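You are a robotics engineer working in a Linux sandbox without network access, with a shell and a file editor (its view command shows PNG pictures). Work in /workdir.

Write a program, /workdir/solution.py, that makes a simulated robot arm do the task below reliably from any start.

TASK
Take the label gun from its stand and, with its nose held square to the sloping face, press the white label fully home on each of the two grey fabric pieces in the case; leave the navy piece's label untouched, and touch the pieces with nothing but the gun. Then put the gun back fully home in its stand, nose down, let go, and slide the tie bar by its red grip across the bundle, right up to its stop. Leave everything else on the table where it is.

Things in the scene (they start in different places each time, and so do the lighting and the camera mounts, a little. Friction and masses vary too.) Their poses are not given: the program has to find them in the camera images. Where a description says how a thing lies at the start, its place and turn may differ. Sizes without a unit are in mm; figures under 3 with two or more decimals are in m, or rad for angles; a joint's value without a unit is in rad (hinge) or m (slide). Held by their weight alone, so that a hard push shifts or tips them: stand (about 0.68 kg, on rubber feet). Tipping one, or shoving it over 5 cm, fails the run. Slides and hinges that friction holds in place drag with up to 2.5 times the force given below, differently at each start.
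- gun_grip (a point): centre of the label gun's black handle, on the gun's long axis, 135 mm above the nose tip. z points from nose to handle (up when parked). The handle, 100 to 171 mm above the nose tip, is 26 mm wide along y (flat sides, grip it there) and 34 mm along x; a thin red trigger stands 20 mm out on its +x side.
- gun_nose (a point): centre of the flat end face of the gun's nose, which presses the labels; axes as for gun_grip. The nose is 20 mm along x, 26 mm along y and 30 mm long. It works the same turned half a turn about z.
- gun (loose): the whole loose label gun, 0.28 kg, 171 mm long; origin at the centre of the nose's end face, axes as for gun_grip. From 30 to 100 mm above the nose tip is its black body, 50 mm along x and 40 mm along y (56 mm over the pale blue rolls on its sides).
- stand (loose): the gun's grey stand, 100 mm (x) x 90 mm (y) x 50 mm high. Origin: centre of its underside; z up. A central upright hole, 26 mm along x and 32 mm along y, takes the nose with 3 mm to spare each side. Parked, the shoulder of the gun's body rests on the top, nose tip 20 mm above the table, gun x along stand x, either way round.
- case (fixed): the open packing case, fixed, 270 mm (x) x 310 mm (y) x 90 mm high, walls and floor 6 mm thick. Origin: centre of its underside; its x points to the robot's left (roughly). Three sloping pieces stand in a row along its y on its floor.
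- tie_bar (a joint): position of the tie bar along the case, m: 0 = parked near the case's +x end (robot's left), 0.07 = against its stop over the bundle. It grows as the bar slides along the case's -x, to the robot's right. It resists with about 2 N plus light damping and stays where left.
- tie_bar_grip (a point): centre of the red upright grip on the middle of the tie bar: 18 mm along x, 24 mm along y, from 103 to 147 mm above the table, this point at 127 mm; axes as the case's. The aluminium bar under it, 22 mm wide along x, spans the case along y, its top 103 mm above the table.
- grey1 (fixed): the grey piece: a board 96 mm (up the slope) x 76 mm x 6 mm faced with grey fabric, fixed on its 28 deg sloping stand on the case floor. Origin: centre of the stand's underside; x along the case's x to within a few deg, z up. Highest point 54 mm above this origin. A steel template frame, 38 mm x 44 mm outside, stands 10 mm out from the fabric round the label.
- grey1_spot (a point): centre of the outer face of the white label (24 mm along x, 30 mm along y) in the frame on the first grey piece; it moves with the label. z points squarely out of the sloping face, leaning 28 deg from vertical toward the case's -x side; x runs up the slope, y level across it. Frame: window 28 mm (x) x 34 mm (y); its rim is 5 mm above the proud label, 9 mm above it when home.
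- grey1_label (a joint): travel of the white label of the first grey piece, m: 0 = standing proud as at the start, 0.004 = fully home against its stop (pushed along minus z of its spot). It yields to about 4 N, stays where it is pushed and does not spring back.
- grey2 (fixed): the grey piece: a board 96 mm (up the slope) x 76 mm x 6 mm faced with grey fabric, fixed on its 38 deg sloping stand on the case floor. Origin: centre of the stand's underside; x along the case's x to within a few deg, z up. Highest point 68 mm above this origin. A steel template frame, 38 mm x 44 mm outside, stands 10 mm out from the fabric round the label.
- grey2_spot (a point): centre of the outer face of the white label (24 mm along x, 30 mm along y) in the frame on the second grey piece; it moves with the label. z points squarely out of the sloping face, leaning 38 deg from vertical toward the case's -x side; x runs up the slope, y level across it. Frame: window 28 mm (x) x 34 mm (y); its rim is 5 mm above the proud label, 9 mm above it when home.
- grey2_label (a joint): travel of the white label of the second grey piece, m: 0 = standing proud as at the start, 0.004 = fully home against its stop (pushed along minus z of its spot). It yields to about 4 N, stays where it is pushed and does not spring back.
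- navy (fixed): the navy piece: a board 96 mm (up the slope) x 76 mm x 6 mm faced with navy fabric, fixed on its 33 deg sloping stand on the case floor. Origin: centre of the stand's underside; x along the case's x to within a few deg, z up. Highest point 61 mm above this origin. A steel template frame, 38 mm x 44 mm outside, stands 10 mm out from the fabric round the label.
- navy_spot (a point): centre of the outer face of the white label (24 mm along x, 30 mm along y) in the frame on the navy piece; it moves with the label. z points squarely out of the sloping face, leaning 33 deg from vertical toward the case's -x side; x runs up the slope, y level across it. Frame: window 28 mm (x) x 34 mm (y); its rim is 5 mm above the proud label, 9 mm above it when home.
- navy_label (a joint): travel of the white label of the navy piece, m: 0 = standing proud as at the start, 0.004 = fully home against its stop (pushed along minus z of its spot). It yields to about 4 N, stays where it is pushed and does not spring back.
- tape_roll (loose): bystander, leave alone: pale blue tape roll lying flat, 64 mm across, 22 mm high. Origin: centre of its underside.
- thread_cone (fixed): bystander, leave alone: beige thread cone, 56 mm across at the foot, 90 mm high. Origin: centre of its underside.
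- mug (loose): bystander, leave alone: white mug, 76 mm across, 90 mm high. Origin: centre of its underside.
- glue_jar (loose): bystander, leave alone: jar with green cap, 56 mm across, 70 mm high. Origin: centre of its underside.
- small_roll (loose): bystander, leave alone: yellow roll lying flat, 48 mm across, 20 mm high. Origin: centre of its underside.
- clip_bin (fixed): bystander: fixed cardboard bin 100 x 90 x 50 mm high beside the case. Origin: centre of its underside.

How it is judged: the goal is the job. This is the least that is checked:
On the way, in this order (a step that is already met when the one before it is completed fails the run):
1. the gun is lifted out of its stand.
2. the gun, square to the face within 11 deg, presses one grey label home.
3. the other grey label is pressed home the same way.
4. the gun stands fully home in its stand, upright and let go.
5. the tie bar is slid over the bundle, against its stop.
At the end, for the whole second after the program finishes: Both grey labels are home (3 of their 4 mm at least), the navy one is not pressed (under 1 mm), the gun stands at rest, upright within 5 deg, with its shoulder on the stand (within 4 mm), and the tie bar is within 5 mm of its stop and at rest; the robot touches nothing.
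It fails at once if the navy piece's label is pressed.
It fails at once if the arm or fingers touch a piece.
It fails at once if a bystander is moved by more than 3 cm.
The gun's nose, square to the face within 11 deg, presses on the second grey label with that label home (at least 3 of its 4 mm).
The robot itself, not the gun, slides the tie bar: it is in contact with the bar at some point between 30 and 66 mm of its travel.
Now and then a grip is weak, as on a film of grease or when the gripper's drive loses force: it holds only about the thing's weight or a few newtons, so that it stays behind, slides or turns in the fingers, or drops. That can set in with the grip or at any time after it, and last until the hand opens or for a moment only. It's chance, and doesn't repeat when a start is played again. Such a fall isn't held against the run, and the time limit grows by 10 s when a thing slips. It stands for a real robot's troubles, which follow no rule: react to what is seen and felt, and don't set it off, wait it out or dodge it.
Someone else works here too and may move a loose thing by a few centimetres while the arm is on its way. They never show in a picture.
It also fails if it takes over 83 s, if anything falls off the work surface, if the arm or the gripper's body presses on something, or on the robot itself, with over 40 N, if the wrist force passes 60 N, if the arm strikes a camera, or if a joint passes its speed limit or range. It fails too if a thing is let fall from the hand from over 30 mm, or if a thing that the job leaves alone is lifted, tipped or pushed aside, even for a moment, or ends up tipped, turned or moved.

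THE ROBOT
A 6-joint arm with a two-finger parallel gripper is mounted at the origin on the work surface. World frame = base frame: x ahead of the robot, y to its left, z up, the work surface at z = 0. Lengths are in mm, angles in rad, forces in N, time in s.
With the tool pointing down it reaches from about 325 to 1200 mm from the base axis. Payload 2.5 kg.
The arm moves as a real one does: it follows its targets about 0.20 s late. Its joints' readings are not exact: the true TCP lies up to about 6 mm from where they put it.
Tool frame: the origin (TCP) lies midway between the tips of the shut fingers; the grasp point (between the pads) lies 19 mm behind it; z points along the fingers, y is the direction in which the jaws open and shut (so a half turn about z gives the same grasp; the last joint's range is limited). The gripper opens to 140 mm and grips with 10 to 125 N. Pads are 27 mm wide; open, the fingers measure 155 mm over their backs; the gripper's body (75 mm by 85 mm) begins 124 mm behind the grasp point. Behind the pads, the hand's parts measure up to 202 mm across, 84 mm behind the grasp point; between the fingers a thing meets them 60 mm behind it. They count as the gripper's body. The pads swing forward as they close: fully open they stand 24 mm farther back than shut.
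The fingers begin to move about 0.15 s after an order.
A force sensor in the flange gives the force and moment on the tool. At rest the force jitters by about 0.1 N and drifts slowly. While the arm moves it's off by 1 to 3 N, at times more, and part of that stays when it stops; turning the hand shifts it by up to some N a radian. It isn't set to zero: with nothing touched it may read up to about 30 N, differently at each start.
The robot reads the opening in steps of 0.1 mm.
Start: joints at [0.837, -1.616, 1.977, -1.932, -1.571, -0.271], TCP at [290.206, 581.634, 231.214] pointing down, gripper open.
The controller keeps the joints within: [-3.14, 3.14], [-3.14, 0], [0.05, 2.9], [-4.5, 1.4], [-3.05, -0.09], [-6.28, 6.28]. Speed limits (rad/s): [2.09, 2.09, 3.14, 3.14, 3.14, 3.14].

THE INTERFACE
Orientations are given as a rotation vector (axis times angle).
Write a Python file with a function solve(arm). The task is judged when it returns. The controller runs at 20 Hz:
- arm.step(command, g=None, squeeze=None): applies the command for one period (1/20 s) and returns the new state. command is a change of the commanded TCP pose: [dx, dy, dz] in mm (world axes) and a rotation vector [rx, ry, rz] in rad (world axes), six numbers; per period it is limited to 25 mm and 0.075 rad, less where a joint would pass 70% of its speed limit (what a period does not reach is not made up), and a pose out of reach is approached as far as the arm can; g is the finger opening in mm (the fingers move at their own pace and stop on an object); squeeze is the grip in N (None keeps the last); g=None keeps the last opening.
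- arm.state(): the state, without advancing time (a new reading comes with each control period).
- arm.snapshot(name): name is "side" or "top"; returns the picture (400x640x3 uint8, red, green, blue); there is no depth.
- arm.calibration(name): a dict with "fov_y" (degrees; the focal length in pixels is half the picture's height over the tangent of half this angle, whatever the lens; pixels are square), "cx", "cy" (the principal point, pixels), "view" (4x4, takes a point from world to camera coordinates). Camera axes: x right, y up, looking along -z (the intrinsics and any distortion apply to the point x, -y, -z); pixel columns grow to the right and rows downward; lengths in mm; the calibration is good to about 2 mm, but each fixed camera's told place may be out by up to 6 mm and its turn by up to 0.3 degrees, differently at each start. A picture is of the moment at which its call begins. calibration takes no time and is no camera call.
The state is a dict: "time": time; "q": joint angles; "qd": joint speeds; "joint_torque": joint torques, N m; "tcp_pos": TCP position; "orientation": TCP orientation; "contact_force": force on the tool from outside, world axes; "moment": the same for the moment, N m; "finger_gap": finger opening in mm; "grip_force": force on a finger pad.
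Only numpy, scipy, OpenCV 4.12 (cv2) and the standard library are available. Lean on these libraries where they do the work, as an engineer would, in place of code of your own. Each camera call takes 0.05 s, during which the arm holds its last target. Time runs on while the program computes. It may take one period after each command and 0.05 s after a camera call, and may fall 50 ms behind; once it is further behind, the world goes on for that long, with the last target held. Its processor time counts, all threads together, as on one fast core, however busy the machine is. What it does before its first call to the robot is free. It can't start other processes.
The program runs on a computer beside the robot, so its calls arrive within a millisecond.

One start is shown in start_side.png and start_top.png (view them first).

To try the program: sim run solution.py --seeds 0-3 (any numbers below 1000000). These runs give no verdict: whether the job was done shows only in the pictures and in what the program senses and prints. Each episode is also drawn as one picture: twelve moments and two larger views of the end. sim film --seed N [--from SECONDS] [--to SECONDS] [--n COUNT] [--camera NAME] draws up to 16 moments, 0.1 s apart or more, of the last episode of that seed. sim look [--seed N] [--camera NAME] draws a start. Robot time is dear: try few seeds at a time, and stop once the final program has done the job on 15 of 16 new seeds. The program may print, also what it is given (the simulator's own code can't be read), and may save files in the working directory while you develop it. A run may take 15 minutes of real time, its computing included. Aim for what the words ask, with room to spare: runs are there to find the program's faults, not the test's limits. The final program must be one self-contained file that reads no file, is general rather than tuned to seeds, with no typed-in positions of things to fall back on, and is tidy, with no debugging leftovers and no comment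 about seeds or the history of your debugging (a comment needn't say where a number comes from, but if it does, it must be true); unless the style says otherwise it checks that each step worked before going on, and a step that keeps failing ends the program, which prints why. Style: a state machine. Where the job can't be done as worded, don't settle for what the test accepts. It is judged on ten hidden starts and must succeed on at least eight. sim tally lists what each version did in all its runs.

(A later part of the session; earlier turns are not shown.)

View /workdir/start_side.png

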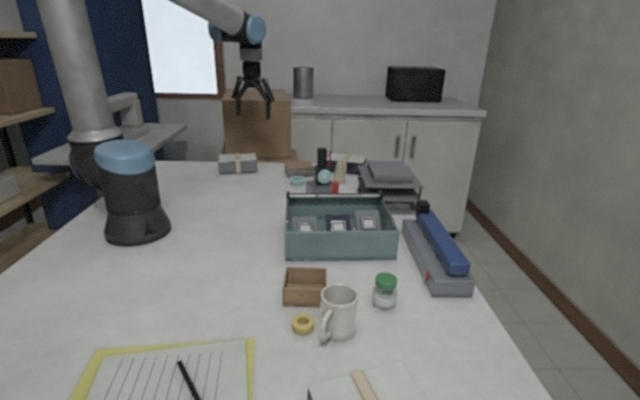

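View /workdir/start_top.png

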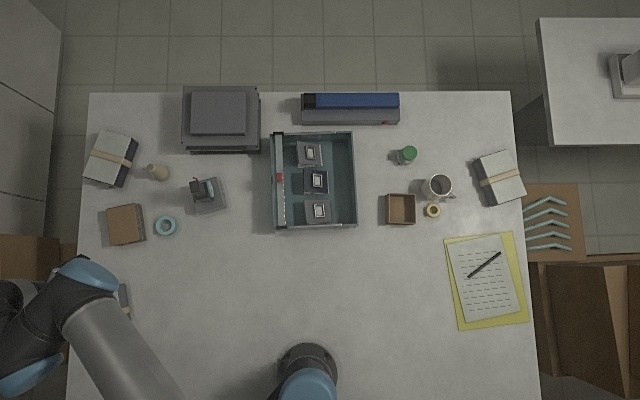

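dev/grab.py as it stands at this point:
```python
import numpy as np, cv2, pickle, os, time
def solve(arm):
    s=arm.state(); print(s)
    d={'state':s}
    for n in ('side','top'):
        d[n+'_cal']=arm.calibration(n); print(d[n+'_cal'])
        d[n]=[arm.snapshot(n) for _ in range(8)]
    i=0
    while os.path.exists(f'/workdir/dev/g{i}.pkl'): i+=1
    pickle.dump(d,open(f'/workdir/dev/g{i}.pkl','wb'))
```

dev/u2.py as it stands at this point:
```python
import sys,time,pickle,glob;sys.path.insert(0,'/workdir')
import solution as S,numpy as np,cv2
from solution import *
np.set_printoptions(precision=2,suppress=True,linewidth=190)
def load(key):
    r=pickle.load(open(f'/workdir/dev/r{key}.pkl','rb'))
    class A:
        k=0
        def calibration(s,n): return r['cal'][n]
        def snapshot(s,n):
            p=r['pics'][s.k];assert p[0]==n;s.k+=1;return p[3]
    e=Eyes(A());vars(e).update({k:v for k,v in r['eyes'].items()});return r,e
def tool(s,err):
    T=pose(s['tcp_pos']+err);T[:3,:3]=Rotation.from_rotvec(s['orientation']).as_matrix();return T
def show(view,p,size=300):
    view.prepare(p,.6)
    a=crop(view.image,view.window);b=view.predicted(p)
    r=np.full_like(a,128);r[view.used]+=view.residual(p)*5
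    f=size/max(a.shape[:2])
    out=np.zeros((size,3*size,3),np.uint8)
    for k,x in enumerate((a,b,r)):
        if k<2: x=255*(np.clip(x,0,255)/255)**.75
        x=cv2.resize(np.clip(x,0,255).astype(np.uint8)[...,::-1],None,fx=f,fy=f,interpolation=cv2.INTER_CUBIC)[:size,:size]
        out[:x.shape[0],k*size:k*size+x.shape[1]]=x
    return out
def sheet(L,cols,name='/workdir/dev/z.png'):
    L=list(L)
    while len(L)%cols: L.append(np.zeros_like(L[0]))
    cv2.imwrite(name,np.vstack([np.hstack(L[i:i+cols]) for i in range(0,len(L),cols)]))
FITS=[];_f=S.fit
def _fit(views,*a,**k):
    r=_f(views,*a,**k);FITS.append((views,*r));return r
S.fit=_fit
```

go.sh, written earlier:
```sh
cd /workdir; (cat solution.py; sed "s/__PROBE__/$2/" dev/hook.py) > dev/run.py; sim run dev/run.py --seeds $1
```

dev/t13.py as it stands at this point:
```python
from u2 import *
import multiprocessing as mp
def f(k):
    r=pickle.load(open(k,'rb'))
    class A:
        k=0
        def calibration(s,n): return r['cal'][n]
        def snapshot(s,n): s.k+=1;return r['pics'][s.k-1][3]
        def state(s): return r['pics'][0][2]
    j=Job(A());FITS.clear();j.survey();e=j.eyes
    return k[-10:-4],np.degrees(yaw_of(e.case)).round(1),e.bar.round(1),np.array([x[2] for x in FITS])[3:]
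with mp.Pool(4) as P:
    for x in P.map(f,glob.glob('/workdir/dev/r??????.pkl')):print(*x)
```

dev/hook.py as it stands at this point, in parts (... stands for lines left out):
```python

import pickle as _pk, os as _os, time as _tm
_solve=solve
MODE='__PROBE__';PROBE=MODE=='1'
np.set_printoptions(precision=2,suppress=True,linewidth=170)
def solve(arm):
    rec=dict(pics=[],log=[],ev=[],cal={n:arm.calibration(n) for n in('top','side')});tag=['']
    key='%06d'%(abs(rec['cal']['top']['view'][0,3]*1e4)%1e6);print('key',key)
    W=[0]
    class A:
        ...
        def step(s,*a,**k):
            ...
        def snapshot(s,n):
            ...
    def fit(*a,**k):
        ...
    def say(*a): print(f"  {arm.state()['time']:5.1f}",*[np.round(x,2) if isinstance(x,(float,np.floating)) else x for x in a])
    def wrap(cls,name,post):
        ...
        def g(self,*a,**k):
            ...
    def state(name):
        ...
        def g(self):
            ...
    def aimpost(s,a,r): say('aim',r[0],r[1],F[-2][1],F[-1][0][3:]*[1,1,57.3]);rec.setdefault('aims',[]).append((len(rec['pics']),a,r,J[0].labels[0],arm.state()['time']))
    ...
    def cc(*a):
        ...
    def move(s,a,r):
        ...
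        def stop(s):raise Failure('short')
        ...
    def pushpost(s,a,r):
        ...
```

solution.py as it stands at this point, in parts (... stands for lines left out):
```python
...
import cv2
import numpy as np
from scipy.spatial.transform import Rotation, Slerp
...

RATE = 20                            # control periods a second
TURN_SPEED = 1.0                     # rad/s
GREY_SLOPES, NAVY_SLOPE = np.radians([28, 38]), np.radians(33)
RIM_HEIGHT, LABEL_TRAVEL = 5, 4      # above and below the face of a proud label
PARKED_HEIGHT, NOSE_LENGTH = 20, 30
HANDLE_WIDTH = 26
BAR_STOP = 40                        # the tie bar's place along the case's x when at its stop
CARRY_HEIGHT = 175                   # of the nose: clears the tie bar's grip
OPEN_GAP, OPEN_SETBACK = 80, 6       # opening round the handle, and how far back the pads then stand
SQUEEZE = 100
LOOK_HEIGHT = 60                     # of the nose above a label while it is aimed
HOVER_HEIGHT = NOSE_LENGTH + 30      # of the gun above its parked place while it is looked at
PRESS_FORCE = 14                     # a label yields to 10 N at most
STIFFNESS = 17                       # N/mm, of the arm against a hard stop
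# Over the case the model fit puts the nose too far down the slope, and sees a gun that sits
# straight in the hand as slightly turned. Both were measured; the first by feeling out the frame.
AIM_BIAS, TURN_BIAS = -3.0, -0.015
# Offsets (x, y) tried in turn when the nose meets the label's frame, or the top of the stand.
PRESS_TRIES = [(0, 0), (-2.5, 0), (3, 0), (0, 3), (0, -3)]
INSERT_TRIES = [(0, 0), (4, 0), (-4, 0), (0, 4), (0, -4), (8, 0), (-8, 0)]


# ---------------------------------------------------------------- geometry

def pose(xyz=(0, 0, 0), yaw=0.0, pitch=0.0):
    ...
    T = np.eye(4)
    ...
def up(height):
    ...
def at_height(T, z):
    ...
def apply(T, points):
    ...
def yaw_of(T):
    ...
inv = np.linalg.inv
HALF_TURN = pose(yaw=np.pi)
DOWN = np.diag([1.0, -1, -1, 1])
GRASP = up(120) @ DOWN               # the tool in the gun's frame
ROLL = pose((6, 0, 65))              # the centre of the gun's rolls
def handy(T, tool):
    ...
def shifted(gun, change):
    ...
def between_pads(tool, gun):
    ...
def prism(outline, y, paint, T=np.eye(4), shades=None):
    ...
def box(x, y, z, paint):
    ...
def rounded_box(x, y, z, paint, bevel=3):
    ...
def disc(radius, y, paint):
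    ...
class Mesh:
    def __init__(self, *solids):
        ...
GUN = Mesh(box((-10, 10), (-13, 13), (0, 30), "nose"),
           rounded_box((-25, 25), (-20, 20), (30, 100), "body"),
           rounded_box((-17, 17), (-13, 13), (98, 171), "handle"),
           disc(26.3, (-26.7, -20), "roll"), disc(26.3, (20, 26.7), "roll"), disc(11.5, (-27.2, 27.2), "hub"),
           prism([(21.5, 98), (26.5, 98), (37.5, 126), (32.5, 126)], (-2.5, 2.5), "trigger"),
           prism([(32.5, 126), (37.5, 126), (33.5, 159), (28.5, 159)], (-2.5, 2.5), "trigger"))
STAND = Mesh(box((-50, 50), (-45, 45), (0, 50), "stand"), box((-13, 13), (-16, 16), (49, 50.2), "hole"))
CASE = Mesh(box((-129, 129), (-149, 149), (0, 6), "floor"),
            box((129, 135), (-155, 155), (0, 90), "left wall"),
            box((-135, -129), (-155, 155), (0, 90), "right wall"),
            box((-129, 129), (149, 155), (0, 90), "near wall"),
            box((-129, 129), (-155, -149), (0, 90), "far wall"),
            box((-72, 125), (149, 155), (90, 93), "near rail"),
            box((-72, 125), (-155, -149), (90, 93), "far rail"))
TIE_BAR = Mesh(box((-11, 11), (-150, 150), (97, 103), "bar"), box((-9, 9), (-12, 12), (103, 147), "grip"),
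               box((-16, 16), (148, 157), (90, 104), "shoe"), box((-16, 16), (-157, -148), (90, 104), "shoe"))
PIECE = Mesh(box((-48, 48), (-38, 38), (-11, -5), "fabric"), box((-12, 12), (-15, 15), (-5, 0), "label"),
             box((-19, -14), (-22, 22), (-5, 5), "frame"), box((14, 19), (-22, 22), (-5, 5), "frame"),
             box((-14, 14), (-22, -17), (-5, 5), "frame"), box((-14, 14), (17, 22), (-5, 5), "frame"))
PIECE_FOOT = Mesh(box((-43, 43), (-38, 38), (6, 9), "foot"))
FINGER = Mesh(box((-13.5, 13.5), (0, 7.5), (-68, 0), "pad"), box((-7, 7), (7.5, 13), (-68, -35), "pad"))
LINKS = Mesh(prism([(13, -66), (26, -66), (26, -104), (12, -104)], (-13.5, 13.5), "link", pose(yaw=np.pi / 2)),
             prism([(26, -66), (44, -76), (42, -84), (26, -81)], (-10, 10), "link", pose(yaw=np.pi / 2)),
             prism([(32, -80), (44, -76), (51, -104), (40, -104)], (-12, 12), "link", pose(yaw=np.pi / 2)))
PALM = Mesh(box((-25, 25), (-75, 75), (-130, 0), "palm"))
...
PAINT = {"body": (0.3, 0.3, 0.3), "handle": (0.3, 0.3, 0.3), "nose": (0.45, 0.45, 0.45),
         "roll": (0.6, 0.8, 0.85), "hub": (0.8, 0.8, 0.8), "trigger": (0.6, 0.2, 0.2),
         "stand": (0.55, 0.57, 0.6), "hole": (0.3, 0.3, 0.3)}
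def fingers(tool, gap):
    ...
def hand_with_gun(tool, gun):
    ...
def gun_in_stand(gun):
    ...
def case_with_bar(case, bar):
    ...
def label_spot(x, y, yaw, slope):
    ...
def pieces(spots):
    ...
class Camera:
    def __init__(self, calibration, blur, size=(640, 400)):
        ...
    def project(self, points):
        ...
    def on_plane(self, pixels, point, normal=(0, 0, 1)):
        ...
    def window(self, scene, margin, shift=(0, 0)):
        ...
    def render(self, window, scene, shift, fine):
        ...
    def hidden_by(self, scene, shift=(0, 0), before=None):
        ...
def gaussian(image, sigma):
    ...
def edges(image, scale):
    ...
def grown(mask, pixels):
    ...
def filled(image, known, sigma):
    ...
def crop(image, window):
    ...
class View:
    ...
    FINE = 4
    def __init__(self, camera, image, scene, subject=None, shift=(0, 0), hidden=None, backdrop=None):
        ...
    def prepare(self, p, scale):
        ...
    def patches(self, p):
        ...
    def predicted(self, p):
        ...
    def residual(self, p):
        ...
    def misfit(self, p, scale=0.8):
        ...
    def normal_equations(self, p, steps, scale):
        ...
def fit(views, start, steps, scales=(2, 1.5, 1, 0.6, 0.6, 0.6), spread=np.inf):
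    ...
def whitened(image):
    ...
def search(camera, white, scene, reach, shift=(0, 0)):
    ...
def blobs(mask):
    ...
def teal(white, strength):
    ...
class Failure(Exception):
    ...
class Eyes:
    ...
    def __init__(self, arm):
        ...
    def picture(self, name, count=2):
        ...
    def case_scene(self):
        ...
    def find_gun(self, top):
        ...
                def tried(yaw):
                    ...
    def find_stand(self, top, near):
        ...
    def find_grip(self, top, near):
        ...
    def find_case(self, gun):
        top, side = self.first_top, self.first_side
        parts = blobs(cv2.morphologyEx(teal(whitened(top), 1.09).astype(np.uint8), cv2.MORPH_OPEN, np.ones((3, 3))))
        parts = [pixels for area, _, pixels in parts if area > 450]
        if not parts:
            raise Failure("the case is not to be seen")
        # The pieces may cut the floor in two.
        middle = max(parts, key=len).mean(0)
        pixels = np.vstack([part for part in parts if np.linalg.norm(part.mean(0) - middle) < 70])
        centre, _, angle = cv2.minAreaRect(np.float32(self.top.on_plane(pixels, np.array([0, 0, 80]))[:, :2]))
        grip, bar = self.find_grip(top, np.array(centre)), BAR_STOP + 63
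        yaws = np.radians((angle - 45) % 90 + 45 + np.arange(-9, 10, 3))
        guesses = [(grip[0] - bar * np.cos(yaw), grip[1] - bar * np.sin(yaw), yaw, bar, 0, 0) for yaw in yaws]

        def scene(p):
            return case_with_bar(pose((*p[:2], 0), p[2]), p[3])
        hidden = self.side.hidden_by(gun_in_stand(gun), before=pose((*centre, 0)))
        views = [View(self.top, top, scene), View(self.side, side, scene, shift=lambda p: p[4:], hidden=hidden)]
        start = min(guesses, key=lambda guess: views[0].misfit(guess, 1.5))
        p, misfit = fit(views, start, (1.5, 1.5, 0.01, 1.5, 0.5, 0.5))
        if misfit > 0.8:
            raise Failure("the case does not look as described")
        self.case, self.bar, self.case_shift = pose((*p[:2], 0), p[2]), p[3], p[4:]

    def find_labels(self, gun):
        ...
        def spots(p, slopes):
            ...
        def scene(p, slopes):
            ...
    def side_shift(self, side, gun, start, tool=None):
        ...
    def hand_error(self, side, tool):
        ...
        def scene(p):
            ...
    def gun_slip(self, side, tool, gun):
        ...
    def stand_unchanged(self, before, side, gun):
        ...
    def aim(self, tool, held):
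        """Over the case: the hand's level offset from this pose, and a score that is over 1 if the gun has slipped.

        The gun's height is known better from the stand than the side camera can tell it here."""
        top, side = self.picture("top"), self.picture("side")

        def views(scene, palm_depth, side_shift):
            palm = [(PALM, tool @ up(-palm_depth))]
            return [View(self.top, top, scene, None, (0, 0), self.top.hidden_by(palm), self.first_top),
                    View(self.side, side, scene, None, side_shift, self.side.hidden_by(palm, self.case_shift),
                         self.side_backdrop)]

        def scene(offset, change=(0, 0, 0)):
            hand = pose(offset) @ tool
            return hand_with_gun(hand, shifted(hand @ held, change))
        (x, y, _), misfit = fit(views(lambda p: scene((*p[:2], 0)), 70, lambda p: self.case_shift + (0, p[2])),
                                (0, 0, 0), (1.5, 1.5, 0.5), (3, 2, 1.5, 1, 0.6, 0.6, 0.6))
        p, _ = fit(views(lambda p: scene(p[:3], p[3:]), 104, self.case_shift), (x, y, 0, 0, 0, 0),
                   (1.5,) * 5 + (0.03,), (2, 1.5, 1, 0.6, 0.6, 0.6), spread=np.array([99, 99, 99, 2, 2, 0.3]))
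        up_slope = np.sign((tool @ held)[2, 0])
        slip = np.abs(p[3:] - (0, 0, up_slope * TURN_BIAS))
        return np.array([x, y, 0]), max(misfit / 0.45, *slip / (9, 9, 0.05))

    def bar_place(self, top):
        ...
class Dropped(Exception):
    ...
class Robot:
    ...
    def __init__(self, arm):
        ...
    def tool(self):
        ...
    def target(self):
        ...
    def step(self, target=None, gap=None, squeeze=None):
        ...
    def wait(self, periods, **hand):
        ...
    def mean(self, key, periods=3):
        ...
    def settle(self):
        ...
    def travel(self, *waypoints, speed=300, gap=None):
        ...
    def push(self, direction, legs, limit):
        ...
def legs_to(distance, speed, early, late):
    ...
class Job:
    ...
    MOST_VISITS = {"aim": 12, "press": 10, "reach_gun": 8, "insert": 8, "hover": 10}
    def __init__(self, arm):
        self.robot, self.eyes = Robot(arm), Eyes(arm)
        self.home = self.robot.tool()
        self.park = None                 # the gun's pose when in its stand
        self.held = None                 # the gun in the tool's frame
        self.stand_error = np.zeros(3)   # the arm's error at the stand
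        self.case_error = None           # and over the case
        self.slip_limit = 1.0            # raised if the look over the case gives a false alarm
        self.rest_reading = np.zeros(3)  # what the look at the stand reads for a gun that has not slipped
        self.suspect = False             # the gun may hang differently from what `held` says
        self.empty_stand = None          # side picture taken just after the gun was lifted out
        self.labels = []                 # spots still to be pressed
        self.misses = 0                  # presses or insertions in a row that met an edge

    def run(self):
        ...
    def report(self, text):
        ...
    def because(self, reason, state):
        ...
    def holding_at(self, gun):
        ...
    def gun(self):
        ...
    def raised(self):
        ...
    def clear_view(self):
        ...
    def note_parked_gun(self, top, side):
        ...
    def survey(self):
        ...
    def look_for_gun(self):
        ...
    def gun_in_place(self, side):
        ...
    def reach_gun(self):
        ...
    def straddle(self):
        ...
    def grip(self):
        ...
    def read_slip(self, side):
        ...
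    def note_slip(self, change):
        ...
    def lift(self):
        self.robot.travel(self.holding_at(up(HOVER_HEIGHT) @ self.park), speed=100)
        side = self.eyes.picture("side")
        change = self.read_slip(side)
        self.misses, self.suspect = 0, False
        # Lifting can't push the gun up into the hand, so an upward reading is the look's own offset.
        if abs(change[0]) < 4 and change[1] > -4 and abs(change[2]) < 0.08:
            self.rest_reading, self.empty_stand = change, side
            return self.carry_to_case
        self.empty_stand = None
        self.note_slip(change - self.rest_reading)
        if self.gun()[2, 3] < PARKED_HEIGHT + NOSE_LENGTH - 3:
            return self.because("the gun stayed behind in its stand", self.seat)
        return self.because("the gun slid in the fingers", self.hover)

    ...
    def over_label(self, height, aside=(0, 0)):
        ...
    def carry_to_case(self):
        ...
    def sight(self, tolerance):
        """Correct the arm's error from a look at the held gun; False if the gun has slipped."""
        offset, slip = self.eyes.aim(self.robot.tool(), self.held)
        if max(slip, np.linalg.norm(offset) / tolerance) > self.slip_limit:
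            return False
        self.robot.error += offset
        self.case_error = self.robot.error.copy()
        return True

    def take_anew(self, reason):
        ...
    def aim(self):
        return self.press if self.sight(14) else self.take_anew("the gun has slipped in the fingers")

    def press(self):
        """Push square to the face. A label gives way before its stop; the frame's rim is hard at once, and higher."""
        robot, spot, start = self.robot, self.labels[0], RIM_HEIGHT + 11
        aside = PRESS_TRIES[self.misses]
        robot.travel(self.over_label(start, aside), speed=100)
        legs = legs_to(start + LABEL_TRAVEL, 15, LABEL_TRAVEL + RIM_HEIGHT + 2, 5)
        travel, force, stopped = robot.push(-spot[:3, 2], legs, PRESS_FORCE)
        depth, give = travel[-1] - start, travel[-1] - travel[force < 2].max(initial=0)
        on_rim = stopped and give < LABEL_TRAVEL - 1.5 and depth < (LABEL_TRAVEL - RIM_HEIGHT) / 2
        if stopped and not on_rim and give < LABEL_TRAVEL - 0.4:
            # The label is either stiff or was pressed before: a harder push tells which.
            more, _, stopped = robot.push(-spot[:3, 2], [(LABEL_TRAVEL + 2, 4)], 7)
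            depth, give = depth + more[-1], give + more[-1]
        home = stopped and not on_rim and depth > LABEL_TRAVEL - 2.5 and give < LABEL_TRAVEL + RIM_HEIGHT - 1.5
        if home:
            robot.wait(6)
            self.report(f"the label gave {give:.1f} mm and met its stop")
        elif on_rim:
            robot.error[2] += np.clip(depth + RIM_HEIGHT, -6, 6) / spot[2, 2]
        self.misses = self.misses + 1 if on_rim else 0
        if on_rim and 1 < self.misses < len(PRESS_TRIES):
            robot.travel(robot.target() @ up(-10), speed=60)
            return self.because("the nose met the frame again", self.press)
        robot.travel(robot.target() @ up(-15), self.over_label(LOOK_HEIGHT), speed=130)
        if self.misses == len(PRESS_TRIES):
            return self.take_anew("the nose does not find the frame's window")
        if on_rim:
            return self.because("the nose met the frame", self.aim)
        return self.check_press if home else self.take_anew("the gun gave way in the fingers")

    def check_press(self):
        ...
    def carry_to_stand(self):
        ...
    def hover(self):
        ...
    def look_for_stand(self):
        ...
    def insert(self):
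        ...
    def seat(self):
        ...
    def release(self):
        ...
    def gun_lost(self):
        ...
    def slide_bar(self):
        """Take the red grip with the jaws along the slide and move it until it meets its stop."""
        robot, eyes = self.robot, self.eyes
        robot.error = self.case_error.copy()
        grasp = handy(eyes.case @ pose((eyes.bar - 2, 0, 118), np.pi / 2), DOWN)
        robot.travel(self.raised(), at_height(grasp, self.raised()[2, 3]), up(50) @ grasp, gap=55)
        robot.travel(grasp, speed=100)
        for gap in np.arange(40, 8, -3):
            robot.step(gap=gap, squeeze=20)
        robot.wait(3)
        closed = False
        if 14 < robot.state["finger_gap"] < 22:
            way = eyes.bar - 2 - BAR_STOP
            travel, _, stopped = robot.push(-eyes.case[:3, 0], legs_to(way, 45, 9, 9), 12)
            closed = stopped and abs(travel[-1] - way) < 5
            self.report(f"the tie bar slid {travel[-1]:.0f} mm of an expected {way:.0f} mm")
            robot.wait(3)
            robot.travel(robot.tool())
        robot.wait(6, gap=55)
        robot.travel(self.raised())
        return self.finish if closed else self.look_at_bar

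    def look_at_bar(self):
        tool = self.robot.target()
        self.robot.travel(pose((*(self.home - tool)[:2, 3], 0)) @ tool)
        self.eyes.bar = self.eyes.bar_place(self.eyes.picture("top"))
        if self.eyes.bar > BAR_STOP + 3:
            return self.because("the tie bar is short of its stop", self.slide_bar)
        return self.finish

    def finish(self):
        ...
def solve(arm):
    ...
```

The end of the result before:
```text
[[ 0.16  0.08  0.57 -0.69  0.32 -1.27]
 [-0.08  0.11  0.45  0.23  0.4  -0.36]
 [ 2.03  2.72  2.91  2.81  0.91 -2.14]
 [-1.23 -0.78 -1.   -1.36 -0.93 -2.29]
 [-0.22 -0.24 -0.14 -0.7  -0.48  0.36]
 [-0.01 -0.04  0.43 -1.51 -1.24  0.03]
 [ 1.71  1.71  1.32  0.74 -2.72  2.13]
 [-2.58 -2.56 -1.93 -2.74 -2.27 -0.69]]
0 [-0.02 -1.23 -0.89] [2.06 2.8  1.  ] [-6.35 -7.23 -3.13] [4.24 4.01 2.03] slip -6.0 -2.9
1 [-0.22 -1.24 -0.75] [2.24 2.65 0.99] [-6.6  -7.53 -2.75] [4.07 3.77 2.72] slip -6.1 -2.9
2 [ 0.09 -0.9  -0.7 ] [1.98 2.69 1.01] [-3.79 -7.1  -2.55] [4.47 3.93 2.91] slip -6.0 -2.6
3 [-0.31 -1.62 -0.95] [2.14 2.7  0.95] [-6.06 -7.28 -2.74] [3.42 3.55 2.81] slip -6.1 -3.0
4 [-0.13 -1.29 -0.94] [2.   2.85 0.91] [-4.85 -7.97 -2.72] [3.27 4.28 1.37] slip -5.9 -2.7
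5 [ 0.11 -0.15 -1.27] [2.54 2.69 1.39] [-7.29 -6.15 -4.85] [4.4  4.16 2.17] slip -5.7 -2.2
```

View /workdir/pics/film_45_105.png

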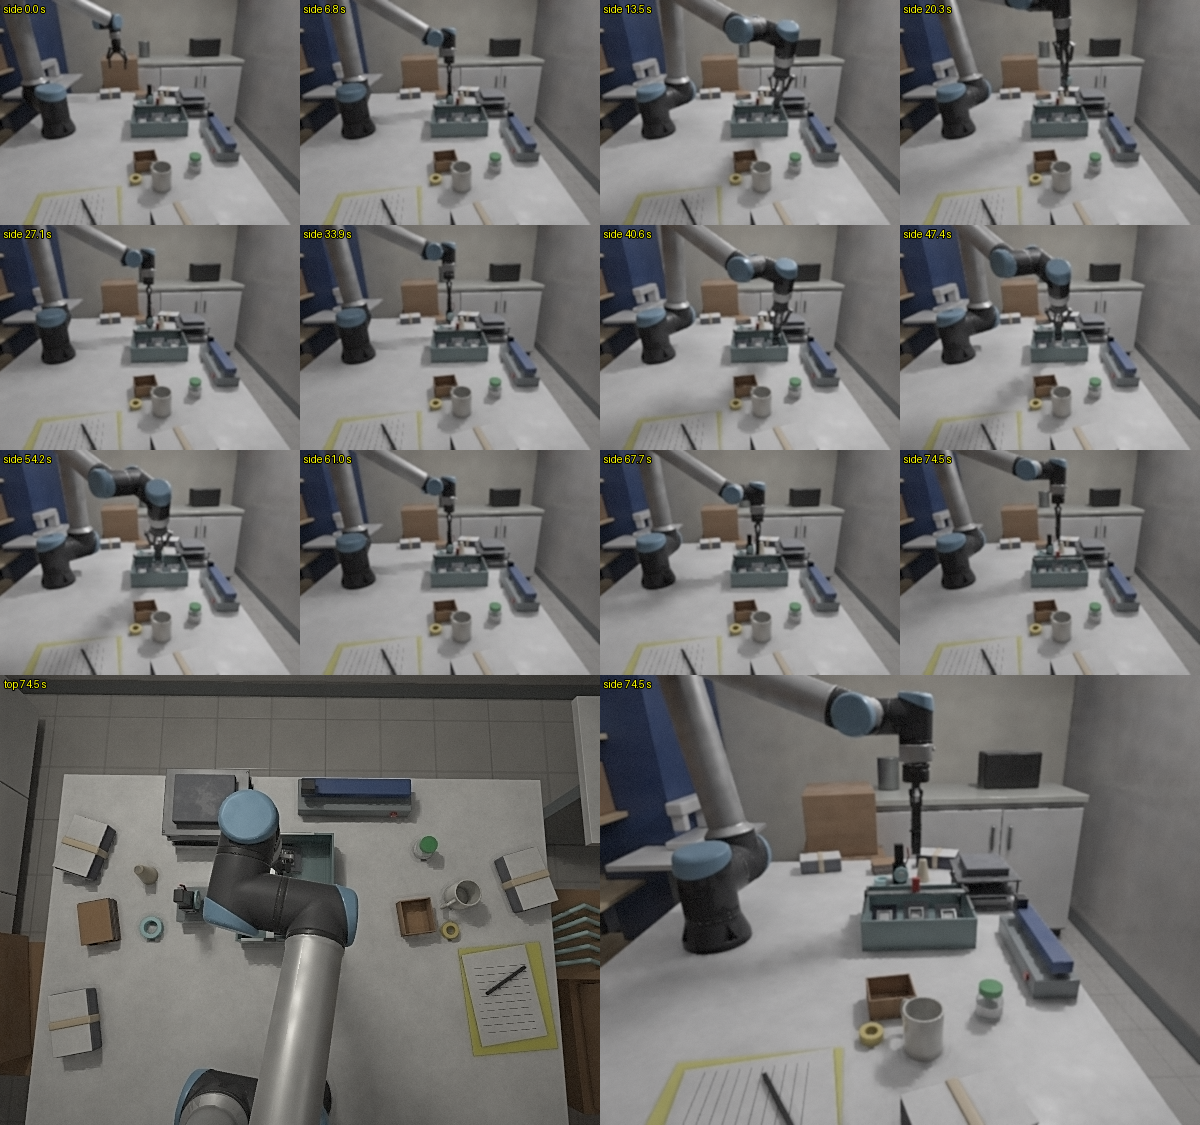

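```bash
cd /workdir/dev; python3 - <<'E'
import pickle,glob,numpy as np
from scipy.spatial.transform import Rotation as R
np.set_printoptions(precision=1,suppress=True,linewidth=200)
for k in '258551 315930 023474 050958 084809 037876 035192 004221'.split():
    r=pickle.load(open(f'r{k}.pkl','rb'))
    for i,ev in enumerate(r['ev'][:-1]):
        if ev[0] not in('press','insert'):continue
        seg=[l for l in r['log'] if ev[1]<l['time']<=r['ev'][i+1][1]]
        d=R.from_rotvec(seg[0]['orientation']).as_matrix()[:,2];p=np.array([l['tcp_pos']@d for l in seg]);f=np.array([-l['contact_force']@d for l in seg])
        v=np.diff(p);j=8+np.argmin(np.convolve(np.abs(v),np.ones(3),'valid')[8:28]);z=f[j:j+3].mean();e=np.argmax(p)
        pre=(np.arange(len(p))>j+3)&(p<p[e]-(5.2 if ev[0]=='press' else 0))&(np.arange(len(p))<e)
        print(k,ev[0],'free force min/mean/max',(f[pre]-z).min().round(1),(f[pre]-z).mean().round(1),(f[pre]-z).max().round(1))
E
cd ..; sim film --seed 105 --from 15 --to 19 --n 2 >/dev/null; python3 - <<'E'
s=open('/workdir/solution.py').read()
def rep(a,b):
    global s
    assert s.count(a)==1,(s.count(a),a);s=s.replace(a,b)
rep("*slip / (9, 9, 0.05))","*slip / (11, 12, 0.075))")
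rep("PRESS_TRIES = [(0, 0), (-2.5, 0), (3, 0), (0, 3), (0, -3)]","PRESS_TRIES = [(0, 0), (3.5, 0), (-3.5, 0)]")
rep('''        if max(slip, np.linalg.norm(offset) / tolerance) > self.slip_limit:
''','''        # A slip shows along the slope. After a miss, smaller signs of one are believed.
        along_slope = abs(offset @ self.eyes.case[:3, 0])
        if max(slip, along_slope / tolerance) > self.slip_limit * (0.6 if self.misses else 1):
''')
rep('''        self.robot.error += offset
        self.case_error = self.robot.error.copy()
''','''        self.robot.error += offset
        self.case_error, self.sighted = self.robot.error.copy(), True
''')
rep("        self.slip_limit = 1.0 ","        self.sighted = False             # the gun has been seen over the case since it was gripped\n        self.slip_limit = 1.0 ")
rep("self.misses, self.suspect = 0, False","self.misses, self.suspect, self.sighted = 0, False, False")
rep('''        return self.press if self.sight(14) else self.take_anew("the gun has slipped in the fingers")''','''        if not self.sight(4 if self.sighted else 15):
            return self.take_anew("the gun has slipped in the fingers")
        return self.press''')
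rep('''            self.report(f"the label gave {give:.1f} mm''','''            self.report(f"the label gave {max(give, 0):.1f} mm''')
open('/workdir/solution.py','w').write(s)
E
```

```text
258551 press free force min/mean/max -0.4 0.0 0.5
258551 press free force min/mean/max -0.3 0.1 0.7
315930 press free force min/mean/max -0.4 0.1 0.5
315930 press free force min/mean/max -0.4 0.0 0.4
023474 press free force min/mean/max -0.3 0.1 0.4
023474 press free force min/mean/max -0.4 0.0 0.4
050958 press free force min/mean/max -0.4 -0.1 0.4
050958 press free force min/mean/max -0.4 0.1 0.7
050958 insert free force min/mean/max -0.9 -0.4 0.0
084809 press free force min/mean/max -0.4 0.0 0.6
084809 press free force min/mean/max -0.6 -0.1 0.3
084809 insert free force min/mean/max -0.3 0.1 0.8
037876 press free force min/mean/max -0.3 0.1 0.7
037876 press free force min/mean/max -0.4 0.2 0.5
037876 insert free force min/mean/max -0.1 0.2 0.7
035192 insert free force min/mean/max -0.7 -0.1 0.4
035192 press free force min/mean/max -0.0 0.3 0.8
035192 press free force min/mean/max -0.5 -0.1 0.3
035192 insert free force min/mean/max -0.2 0.1 0.5
004221 press free force min/mean/max -0.7 -0.1 2.7
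004221 insert free force min/mean/max -0.1 0.4 0.7
004221 press free force min/mean/max -0.3 0.3 0.6
004221 press free force min/mean/max -0.4 0.1 0.5
004221 insert free force min/mean/max -0.4 0.1 0.8
```

```bash
cd /workdir; awk 'length>120' solution.py; sim run solution.py --seeds 200-207 | grep -v "drawn\|printed"
```

```text
seed 200: ran (54.3 s, 4.95 s of it while the program computed)
  peaks (forces smoothed over 0.04 s; joint_speed as a share of its limit): {'wrist_N': 23.01, 'joint_speed': 0.37}
    20.8 s: the label gave 4.5 mm and met its stop
    30.6 s: the label gave 4.3 mm and met its stop
    51.0 s: the tie bar slid 57 mm of an expected 57 mm
    53.0 s: done: both grey labels pressed, gun parked, tie bar at its stop
seed 201: ran (52.9 s, 4.7 s of it while the program computed)
  peaks (forces smoothed over 0.04 s; joint_speed as a share of its limit): {'wrist_N': 23.04, 'joint_speed': 0.35}
    20.8 s: the label gave 4.5 mm and met its stop
    29.9 s: the label gave 4.3 mm and met its stop
    49.6 s: the tie bar slid 53 mm of an expected 56 mm
    51.6 s: done: both grey labels pressed, gun parked, tie bar at its stop
seed 202: ran (50.33 s, 4.53 s of it while the program computed)
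  peaks (forces smoothed over 0.04 s; joint_speed as a share of its limit): {'wrist_N': 24.31, 'joint_speed': 0.58}
    18.8 s: the label gave 4.6 mm and met its stop
    27.9 s: the label gave 4.5 mm and met its stop
    47.1 s: the tie bar slid 48 mm of an expected 51 mm
    49.0 s: done: both grey labels pressed, gun parked, tie bar at its stop
seed 203: ran (63.13 s, 4.98 s of it while the program computed)
  peaks (forces smoothed over 0.04 s; joint_speed as a share of its limit): {'wrist_N': 43.24, 'joint_speed': 0.39}
    20.7 s: the label gave 4.5 mm and met its stop
    29.9 s: the label gave 4.4 mm and met its stop
    49.1 s: the tie bar slid 52 mm of an expected 57 mm
    54.0 s: the tie bar is short of its stop
    59.9 s: the tie bar slid -1 mm of an expected 3 mm
    61.8 s: done: both grey labels pressed, gun parked, tie bar at its stop
seed 204: ran (102.36 s, 8.81 s of it while the program computed)
  peaks (forces smoothed over 0.04 s; joint_speed as a share of its limit): {'wrist_N': 20.43, 'joint_speed': 0.39}
    20.3 s: the nose met the frame
    20.3 s: the gun has slipped in the fingers
    44.1 s: the nose met the frame
    44.1 s: the gun has slipped in the fingers
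    69.5 s: the label gave 4.3 mm and met its stop
    78.5 s: the label gave 4.5 mm and met its stop
    99.1 s: the tie bar slid 60 mm of an expected 61 mm
    101.1 s: done: both grey labels pressed, gun parked, tie bar at its stop
seed 205: ran (53.66 s, 4.91 s of it while the program computed)
  peaks (forces smoothed over 0.04 s; joint_speed as a share of its limit): {'wrist_N': 18.91, 'joint_speed': 0.36}
    21.1 s: the label gave 4.6 mm and met its stop
    30.4 s: the label gave 4.5 mm and met its stop
    50.4 s: the tie bar slid 60 mm of an expected 63 mm
    52.4 s: done: both grey labels pressed, gun parked, tie bar at its stop
seed 206: ran (50.47 s, 4.52 s of it while the program computed)
  peaks (forces smoothed over 0.04 s; joint_speed as a share of its limit): {'wrist_N': 22.36, 'joint_speed': 0.55}
    18.5 s: the label gave 4.4 mm and met its stop
    27.8 s: the label gave 4.3 mm and met its stop
    47.2 s: the tie bar slid 52 mm of an expected 54 mm
    49.2 s: done: both grey labels pressed, gun parked, tie bar at its stop
seed 207: ran (50.9 s, 4.55 s of it while the program computed)
  peaks (forces smoothed over 0.04 s; joint_speed as a share of its limit): {'wrist_N': 24.68, 'joint_speed': 0.63}
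    18.9 s: the label gave 4.5 mm and met its stop
    28.1 s: the label gave 4.4 mm and met its stop
    47.6 s: the tie bar slid 54 mm of an expected 56 mm
    49.6 s: done: both grey labels pressed, gun parked, tie bar at its stop
8 run
```

```bash
cd /workdir; sed -i 's/^BAR_STOP = 40 /BAR_STOP = 42 /; s/abs(travel\[-1\] - way) < 5/abs(travel[-1] - way) < 7/; s/self.eyes.bar > BAR_STOP + 3/self.eyes.bar > BAR_STOP + 4/; s/BAR_STOP + 63/BAR_STOP + 61/' solution.py; grep -n "BAR_STOP\|- way)" solution.py; sim run solution.py --seeds 300-315 | grep -v "drawn\|printed" | sed 's/  peaks (forces[^)]*)//'; sim tally | tail -3
```

```text
20:BAR_STOP = 42                        # the tie bar's place along the case's x when at its stop
475:        grip, bar = self.find_grip(top, np.array(centre)), BAR_STOP + 61
1023:            way = eyes.bar - 2 - BAR_STOP
1025:            closed = stopped and abs(travel[-1] - way) < 7
1037:        if self.eyes.bar > BAR_STOP + 4:
seed 300: ran (1.78 s, 0.18 s of it while the program computed)
: {'wrist_N': 0.04, 'joint_speed': 0.0}
    gave up: the gun is not to be seen standing in its stand
seed 301: ran (52.78 s, 4.98 s of it while the program computed)
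: {'wrist_N': 27.69, 'joint_speed': 0.57}
    19.4 s: the label gave 4.4 mm and met its stop
    29.1 s: the label gave 4.5 mm and met its stop
    49.5 s: the tie bar slid 57 mm of an expected 56 mm
    51.5 s: done: both grey labels pressed, gun parked, tie bar at its stop
seed 302: ran (53.57 s, 4.82 s of it while the program computed)
: {'wrist_N': 21.99, 'joint_speed': 0.37}
    20.6 s: the label gave 4.5 mm and met its stop
    29.7 s: the label gave 4.5 mm and met its stop
    50.3 s: the tie bar slid 62 mm of an expected 61 mm
    52.3 s: done: both grey labels pressed, gun parked, tie bar at its stop
seed 303: ran (51.77 s, 4.67 s of it while the program computed)
: {'wrist_N': 18.95, 'joint_speed': 0.56}
    19.2 s: the label gave 4.3 mm and met its stop
    28.9 s: the label gave 4.3 mm and met its stop
    48.6 s: the tie bar slid 53 mm of an expected 53 mm
    50.5 s: done: both grey labels pressed, gun parked, tie bar at its stop
seed 304: ran (58.01 s, 6.21 s of it while the program computed)
: {'wrist_N': 20.53, 'joint_speed': 0.36}
    19.9 s: the nose met the frame
    25.1 s: the label gave 4.5 mm and met its stop
    33.8 s: the label gave 4.5 mm and met its stop
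    54.8 s: the tie bar slid 46 mm of an expected 47 mm
    56.7 s: done: both grey labels pressed, gun parked, tie bar at its stop
seed 305: ran (51.42 s, 4.52 s of it while the program computed)
: {'wrist_N': 20.56, 'joint_speed': 0.55}
    18.7 s: the label gave 4.3 mm and met its stop
    27.7 s: the label gave 4.5 mm and met its stop
    48.2 s: the tie bar slid 68 mm of an expected 64 mm
    50.1 s: done: both grey labels pressed, gun parked, tie bar at its stop
seed 306: ran (2.75 s, 1.15 s of it while the program computed)
: {'wrist_N': 0.04, 'joint_speed': 0.0}
    gave up: the navy piece can't be told from the grey ones
seed 307: ran (51.24 s, 4.89 s of it while the program computed)
: {'wrist_N': 23.43, 'joint_speed': 0.6}
    18.7 s: the label gave 4.4 mm and met its stop
    27.9 s: the label gave 4.5 mm and met its stop
    48.0 s: the tie bar slid 64 mm of an expected 62 mm
    49.9 s: done: both grey labels pressed, gun parked, tie bar at its stop
seed 308: ran (54.58 s, 4.83 s of it while the program computed)
: {'wrist_N': 23.7, 'joint_speed': 0.39}
    21.1 s: the label gave 4.5 mm and met its stop
    30.6 s: the label gave 4.4 mm and met its stop
    51.3 s: the tie bar slid 62 mm of an expected 62 mm
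    53.3 s: done: both grey labels pressed, gun parked, tie bar at its stop
seed 309: ran (54.89 s, 5.29 s of it while the program computed)
: {'wrist_N': 22.0, 'joint_speed': 0.35}
    20.7 s: the label gave 4.5 mm and met its stop
    29.7 s: the label gave 4.6 mm and met its stop
    51.6 s: the tie bar slid 65 mm of an expected 58 mm
    53.6 s: done: both grey labels pressed, gun parked, tie bar at its stop
seed 310: ran (54.28 s, 4.98 s of it while the program computed)
: {'wrist_N': 22.81, 'joint_speed': 0.36}
    20.6 s: the label gave 4.5 mm and met its stop
    29.9 s: the label gave 4.5 mm and met its stop
    51.0 s: the tie bar slid 63 mm of an expected 61 mm
    53.0 s: done: both grey labels pressed, gun parked, tie bar at its stop
seed 311: ran (91.37 s, 7.62 s of it while the program computed)
: {'wrist_N': 26.29, 'joint_speed': 0.39}
    11.8 s: the gun slid in the fingers
    32.2 s: the nose met the frame
    32.2 s: the gun has slipped in the fingers
    58.1 s: the label gave 4.5 mm and met its stop
    67.5 s: the label gave 4.5 mm and met its stop
    88.1 s: the tie bar slid 51 mm of an expected 50 mm
    90.1 s: done: both grey labels pressed, gun parked, tie bar at its stop
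seed 312: ran (50.66 s, 4.86 s of it while the program computed)
: {'wrist_N': 19.85, 'joint_speed': 0.54}
    19.1 s: the label gave 4.5 mm and met its stop
    28.2 s: the label gave 4.4 mm and met its stop
    47.4 s: the tie bar slid 55 mm of an expected 59 mm
    49.4 s: done: both grey labels pressed, gun parked, tie bar at its stop
seed 313: ran (51.48 s, 4.58 s of it while the program computed)
: {'wrist_N': 22.6, 'joint_speed': 0.66}
    18.5 s: the label gave 4.6 mm and met its stop
    27.9 s: the label gave 4.3 mm and met its stop
    48.2 s: the tie bar slid 69 mm of an expected 67 mm
    50.2 s: done: both grey labels pressed, gun parked, tie bar at its stop
seed 314: ran (53.71 s, 4.81 s of it while the program computed)
: {'wrist_N': 23.54, 'joint_speed': 0.37}
    20.9 s: the label gave 4.5 mm and met its stop
    29.8 s: the label gave 4.6 mm and met its stop
    50.5 s: the tie bar slid 59 mm of an expected 59 mm
    52.4 s: done: both grey labels pressed, gun parked, tie bar at its stop
seed 315: ran (59.35 s, 6.05 s of it while the program computed)
: {'wrist_N': 19.58, 'joint_speed': 0.33}
    19.8 s: the nose met the frame
    25.1 s: the label gave 4.5 mm and met its stop
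    34.5 s: the label gave 4.6 mm and met its stop
    56.1 s: the tie bar slid 65 mm of an expected 60 mm
    58.0 s: done: both grey labels pressed, gun parked, tie bar at its stop
16 run
version 14, dev/run.py: 3 runs, on seeds 104-105,107; peak wrist force 18 N, highest fall 0 mm, largest shift of a thing to be left alone 0 mm
version 15, solution.py: 8 runs, on seeds 200-207; peak wrist force 43 N, highest fall 0 mm, largest shift of a thing to be left alone 0 mm
version 16, solution.py as it stands: 16 runs, on seeds 300-315; peak wrist force 28 N, highest fall 0 mm, largest shift of a thing to be left alone 0 mm
```

```bash
cd /workdir; mkdir -p dev/st; cat > dev/grab.py <<'E'
import pickle
def solve(arm):
    cal={n:arm.calibration(n) for n in('top','side')};s=arm.state()
    key='%06d'%(abs(cal['top']['view'][0,3]*1e4)%1e6);print(key)
    pickle.dump(dict(cal=cal,pics=[(n,'',s,arm.snapshot(n)) for n in ['top']*3+['side']*3]),open(f'/workdir/dev/st/r{key}.pkl','wb'))
E
for s in 300 306 400-439; do sim run dev/grab.py --seeds $s | grep -E "^    [0-9]" | head -2; done
sed -i "s/PROBE=MODE=='1'/PROBE=MODE in('1','short')/; s/t\[-1\]>9/t[-1]>16/" dev/hook.py; for s in 304 315; do bash dev/go.sh $s short | grep -v "drawn\|states"; done
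cat > dev/t13.py <<'E'
from u2 import *
import multiprocessing as mp
def f(k):
    r=pickle.load(open(k,'rb'))
    class A:
        k=0
        def calibration(s,n): return r['cal'][n]
        def snapshot(s,n): s.k+=1;return r['pics'][s.k-1][3]
        def state(s): return r['pics'][0][2]
    j=Job(A());FITS.clear();N=[];_as=np.argsort
    def asrt(x):
        if isinstance(x,list):N.append(np.sort(x))
        return _as(x)
    np.argsort=asrt;t=time.time()
    try:j.survey()
    except Failure as x: return k[-10:-4],'FAIL',x,np.array([x[2] for x in FITS]),N
    finally: np.argsort=_as
    e=j.eyes
    return k[-10:-4],round(time.time()-t,1),j.park[:2,3].round(),np.degrees(yaw_of(j.park)).round(),np.degrees(yaw_of(e.case)).round(),e.bar.round(),np.array([x[2] for x in FITS])[-7:],N[0],(e.stand_shift-e.case_shift).round(1)
with mp.Pool(4) as P:
    for x in P.map(f,sorted(glob.glob('/workdir/dev/st/r*.pkl'))+(glob.glob('/workdir/dev/r??????.pkl') if len(sys.argv)>1 else [])):print(*x)
E
cd dev; OMP_NUM_THREADS=1 python3 t13.py
```

```text
    114599
    078065
    277205
    005426
seed 304: ran (42.18 s, 4.92 s of it while the program computed)
  peaks (forces smoothed over 0.04 s; joint_speed as a share of its limit): {'wrist_N': 17.12, 'joint_speed': 0.36}
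  printed:
    key 095540
        1.5 survey shift [ 0.45 -0.41] 0.3
        6.1 reach_gun shift [-0.05  0.27] 0.36
        6.1 hand [-0.28  0.    2.11]
        7.9 straddle shift [-0.09  0.23] 0.33
       10.5 gripped [1.94 6.91 2.11] 24.64
       12.1 lift slip [-0.37  0.46 -1.17]
       16.6 aim [-3.86  1.41  0.  ] 0.46 0.21 [ 3.04  0.45 -0.58]
       21.1 press push to 22.07 of 25.0 from 17.82 medF 6.12 maxF 15.48 True
       25.2 PROBE [ 3.81 -5.  ] nose error [ 0.6  0.  -0. ]
    25.5 s: the label gave 4.5 mm and met its stop
       27.7 aim [-0.19 -0.03  0.  ] 0.47 0.21 [ 3.14  0.58 -0.42]
       29.9 aim [-0.01  1.33  0.  ] 0.4 0.18 [ 0.98 -1.59 -0.45]
       34.4 press push to 21.81 of 25.0 from 17.5 medF 6.13 maxF 16.05 True
       38.4 PROBE [ 3.87 -4.25] nose error [ 0.19  0.   -0.  ]
    38.6 s: the label gave 4.6 mm and met its stop
       40.9 aim [0.13 0.48 0.  ] 0.64 0.18 [-0.34 -0.35  1.9 ]
    gave up: short
1 run
seed 315: ran (41.73 s, 5.08 s of it while the program computed)
  peaks (forces smoothed over 0.04 s; joint_speed as a share of its limit): {'wrist_N': 16.98, 'joint_speed': 0.33}
  printed:
    key 029812
        1.5 survey shift [ 0.9 -0.8] 0.24
        6.4 reach_gun shift [-0.03 -0.03] 0.27
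        6.4 hand [-8.04  0.   -1.72]
        8.1 straddle shift [-0.04 -0.39] 0.15
       10.5 gripped [-8.15  0.77 -1.72] 24.38
       12.1 lift slip [-0.49  1.65 -0.3 ]
       16.3 aim [ 0.33 -2.8   0.  ] 0.55 0.25 [ 0.23 -0.6  -0.98]
       20.5 press push to 20.3 of 25.0 from 16.08 medF 7.16 maxF 14.97 True
       24.4 PROBE [ 4.82 -3.69] nose error [-0.57 -0.    0.  ]
    24.7 s: the label gave 4.5 mm and met its stop
       26.9 aim [0.02 0.27 0.  ] 0.57 0.26 [-1.04 -1.65  0.06]
       29.6 aim [-0.1   0.67  0.  ] 0.39 0.18 [-0.47  1.04 -0.57]
       33.9 press push to 20.6 of 25.0 from 16.35 medF 5.29 maxF 16.12 True
       37.9 PROBE [ 5.27 -3.57] nose error [-0.85 -0.    0.  ]
    38.2 s: the label gave 4.5 mm and met its stop
       40.4 aim [ 0.1  -0.09  0.  ] 0.41 0.18 [ 1.48 -0.93 -1.31]
    gave up: short
1 run
005426 1.7 [ 651. -136.] 8.0 97.0 103.0 [0.19 0.52 0.89 0.75 0.53 0.46 0.37] [0.72 0.77 1.27] [ 6.2 20.3]
015545 1.7 [ 523. -368.] 14.0 90.0 99.0 [0.26 0.52 0.17 0.17 0.41 0.17 0.15] [0.82 0.83 1.76] [-0.4  0.8]
017255 1.7 [490. 332.] 16.0 97.0 97.0 [0.21 0.37 0.19 0.19 0.48 0.2  0.19] [0.85 0.9  2.36] [-1.1 -0.2]
029983 1.7 [ 494. -364.] -13.0 86.0 97.0 [0.22 0.45 0.28 0.28 0.19 0.42 0.21] [0.95 1.11 2.53] [ 2.3 -0.6]
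034715 1.8 [ 486. -337.] 2.0 98.0 94.0 [0.2  0.49 0.28 0.28 0.26 0.16 0.21] [0.99 1.28 2.37] [ 0.7 -1.3]
038695 1.6 [ 554. -326.] -1.0 91.0 96.0 [0.17 0.44 0.17 0.17 0.14 0.4  0.18] [0.85 0.89 2.24] [1.  0.8]
051832 2.0 [ 469. -398.] 14.0 97.0 106.0 [0.16 0.38 0.26 0.26 0.45 0.21 0.23] [0.78 0.94 2.38] [ 0.  -0.9]
062260 1.7 [ 538. -384.] 12.0 97.0 96.0 [0.23 0.51 0.3  0.29 0.14 0.49 0.18] [0.82 0.88 1.63] [ 0.5 -0.5]
062841 1.7 [ 454. -316.] -11.0 91.0 96.0 [0.29 0.51 0.22 0.22 0.39 0.22 0.25] [0.88 0.91 1.48] [0.  0.1]
067471 1.6 [437. 276.] 10.0 88.0 94.0 [0.21 0.38 0.13 0.13 0.46 0.23 0.21] [0.88 1.03 1.76] [ 0.1 -0.4]
071133 1.7 [513. 318.] -10.0 82.0 98.0 [0.22 0.45 0.13 0.14 0.31 0.15 0.19] [0.73 0.73 1.38] [ 0.8 -0.8]
078065 FAIL the navy piece can't be told from the grey ones [0.5  0.34 0.29 0.29 0.26 0.26 0.25] [array([1.24, 1.27, 1.43], dtype=float32)]
078607 1.6 [500. 326.] 8.0 86.0 97.0 [0.23 0.3  0.23 0.22 0.18 0.44 0.21] [0.88 0.95 1.64] [-1.1  0.3]
078759 1.7 [ 485. -293.] -4.0 96.0 94.0 [0.17 0.22 0.17 0.17 0.36 0.38 0.33] [0.9  1.1  2.38] [1.5 0.3]
080636 1.6 [ 473. -341.] 4.0 92.0 109.0 [0.19 0.37 0.23 0.23 0.58 0.26 0.22] [0.63 0.69 2.18] [-0.3 -0.4]
112231 1.6 [ 499. -319.] 9.0 93.0 98.0 [0.22 0.25 0.19 0.19 0.23 0.37 0.35] [0.64 0.7  2.07] [0.7 0.2]
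112844 1.7 [ 583. -298.] 9.0 97.0 92.0 [0.18 0.53 0.16 0.16 0.12 0.28 0.14] [0.79 0.91 2.34] [-0.2 -0.7]
114599 FAIL the gun is not to be seen standing in its stand [0.8  0.78 0.84 0.85] []
116064 1.5 [470. 300.] 14.0 86.0 105.0 [0.23 0.43 0.14 0.14 0.13 0.4  0.17] [0.86 0.9  2.09] [-0.2 -0.2]
118453 FAIL the gun is not to be seen standing in its stand [0.83 0.72 0.65 0.66] []
121694 1.7 [ 562. -318.] 2.0 90.0 105.0 [0.21 0.29 0.17 0.43 0.28 0.37 0.3 ] [0.64 0.75 1.66] [-0.3 -1.1]
160587 1.6 [525. 322.] 15.0 95.0 105.0 [0.22 0.52 0.09 0.09 0.11 0.22 0.15] [0.84 0.87 1.94] [-0.6 -0.3]
162758 FAIL the navy piece can't be told from the grey ones [0.27 0.18 0.18 0.18 0.38 0.28 0.29] [array([1.92, 2.11, 2.31], dtype=float32)]
182318 1.6 [ 438. -315.] 7.0 95.0 106.0 [0.17 0.4  0.1  0.1  0.22 0.38 0.19] [0.79 0.83 1.45] [0.4 1.5]
198921 1.7 [582. 319.] 9.0 85.0 103.0 [0.19 0.43 0.15 0.16 0.41 0.25 0.23] [1.09 1.13 2.55] [ 0.2 -0.8]
209421 1.6 [ 630. -290.] 14.0 90.0 107.0 [0.2  0.39 0.33 0.34 0.26 0.47 0.27] [0.86 0.91 2.47] [ 0.2 -0.6]
221022 1.7 [486. 350.] 10.0 96.0 98.0 [0.24 0.41 0.15 0.14 0.37 0.09 0.13] [0.96 0.98 1.72] [-0.2 -0.4]
223929 1.7 [617. 342.] 6.0 81.0 108.0 [0.18 0.38 0.14 0.14 0.45 0.21 0.23] [0.72 0.78 1.6 ] [-0.4  0.3]
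225510 1.6 [ 454. -296.] -3.0 98.0 100.0 [0.27 0.46 0.19 0.19 0.23 0.1  0.13] [0.96 1.03 1.71] [-0.  -0.1]
233826 1.8 [510. 317.] -17.0 82.0 102.0 [0.16 0.46 0.17 0.16 0.53 0.23 0.21] [0.72 0.74 2.58] [-0.1 -1. ]
238628 1.7 [535. 291.] 1.0 88.0 109.0 [0.26 0.33 0.21 0.21 0.41 0.23 0.25] [0.93 1.04 2.34] [-0.9  0.4]
248658 1.7 [ 520. -353.] 9.0 92.0 95.0 [0.23 0.55 0.21 0.21 0.17 0.35 0.18] [0.7  0.71 2.06] [ 1.7 -0.3]
258753 1.7 [525. 329.] 2.0 98.0 108.0 [0.22 0.35 0.15 0.15 0.24 0.45 0.23] [0.72 0.88 1.56] [ 0.  -0.2]
277205 1.5 [ 543. -397.] -5.0 88.0 99.0 [0.35 0.53 0.17 0.17 0.43 0.14 0.21] [0.86 0.94 1.87] [-1.3 -0.5]
278128 1.6 [532. 307.] -2.0 90.0 102.0 [0.22 0.42 0.06 0.06 0.29 0.14 0.19] [0.73 0.78 1.22] [-0.4 -0.5]
278303 1.7 [519. 326.] 1.0 96.0 96.0 [0.22 0.49 0.11 0.11 0.1  0.32 0.13] [0.89 0.9  2.23] [ 0.1 -0.8]
294519 1.7 [ 509. -298.] -3.0 89.0 96.0 [0.15 0.26 0.16 0.16 0.49 0.24 0.27] [0.95 0.98 2.29] [1.1 1.4]
295292 1.8 [ 523. -314.] 4.0 90.0 108.0 [0.2  0.33 0.25 0.25 0.24 0.39 0.25] [0.89 0.97 2.48] [-0.9  0.4]
299521 1.6 [449. 271.] -4.0 84.0 111.0 [0.25 0.45 0.11 0.11 0.39 0.08 0.17] [0.83 0.86 1.46] [ 1.  -0.7]
307705 1.7 [598. 327.] 7.0 94.0 103.0 [0.35 0.32 0.22 0.22 0.21 0.41 0.26] [0.75 0.89 1.48] [ 0.3 -1. ]
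330555 1.7 [573. 321.] 14.0 91.0 102.0 [0.15 0.47 0.13 0.12 0.12 0.46 0.16] [0.72 0.76 2.1 ] [-0.2  0.1]
383836 1.6 [521. 332.] 10.0 87.0 95.0 [0.16 0.45 0.04 0.04 0.37 0.12 0.16] [0.74 0.75 1.38] [-1.2 -0.6]
```

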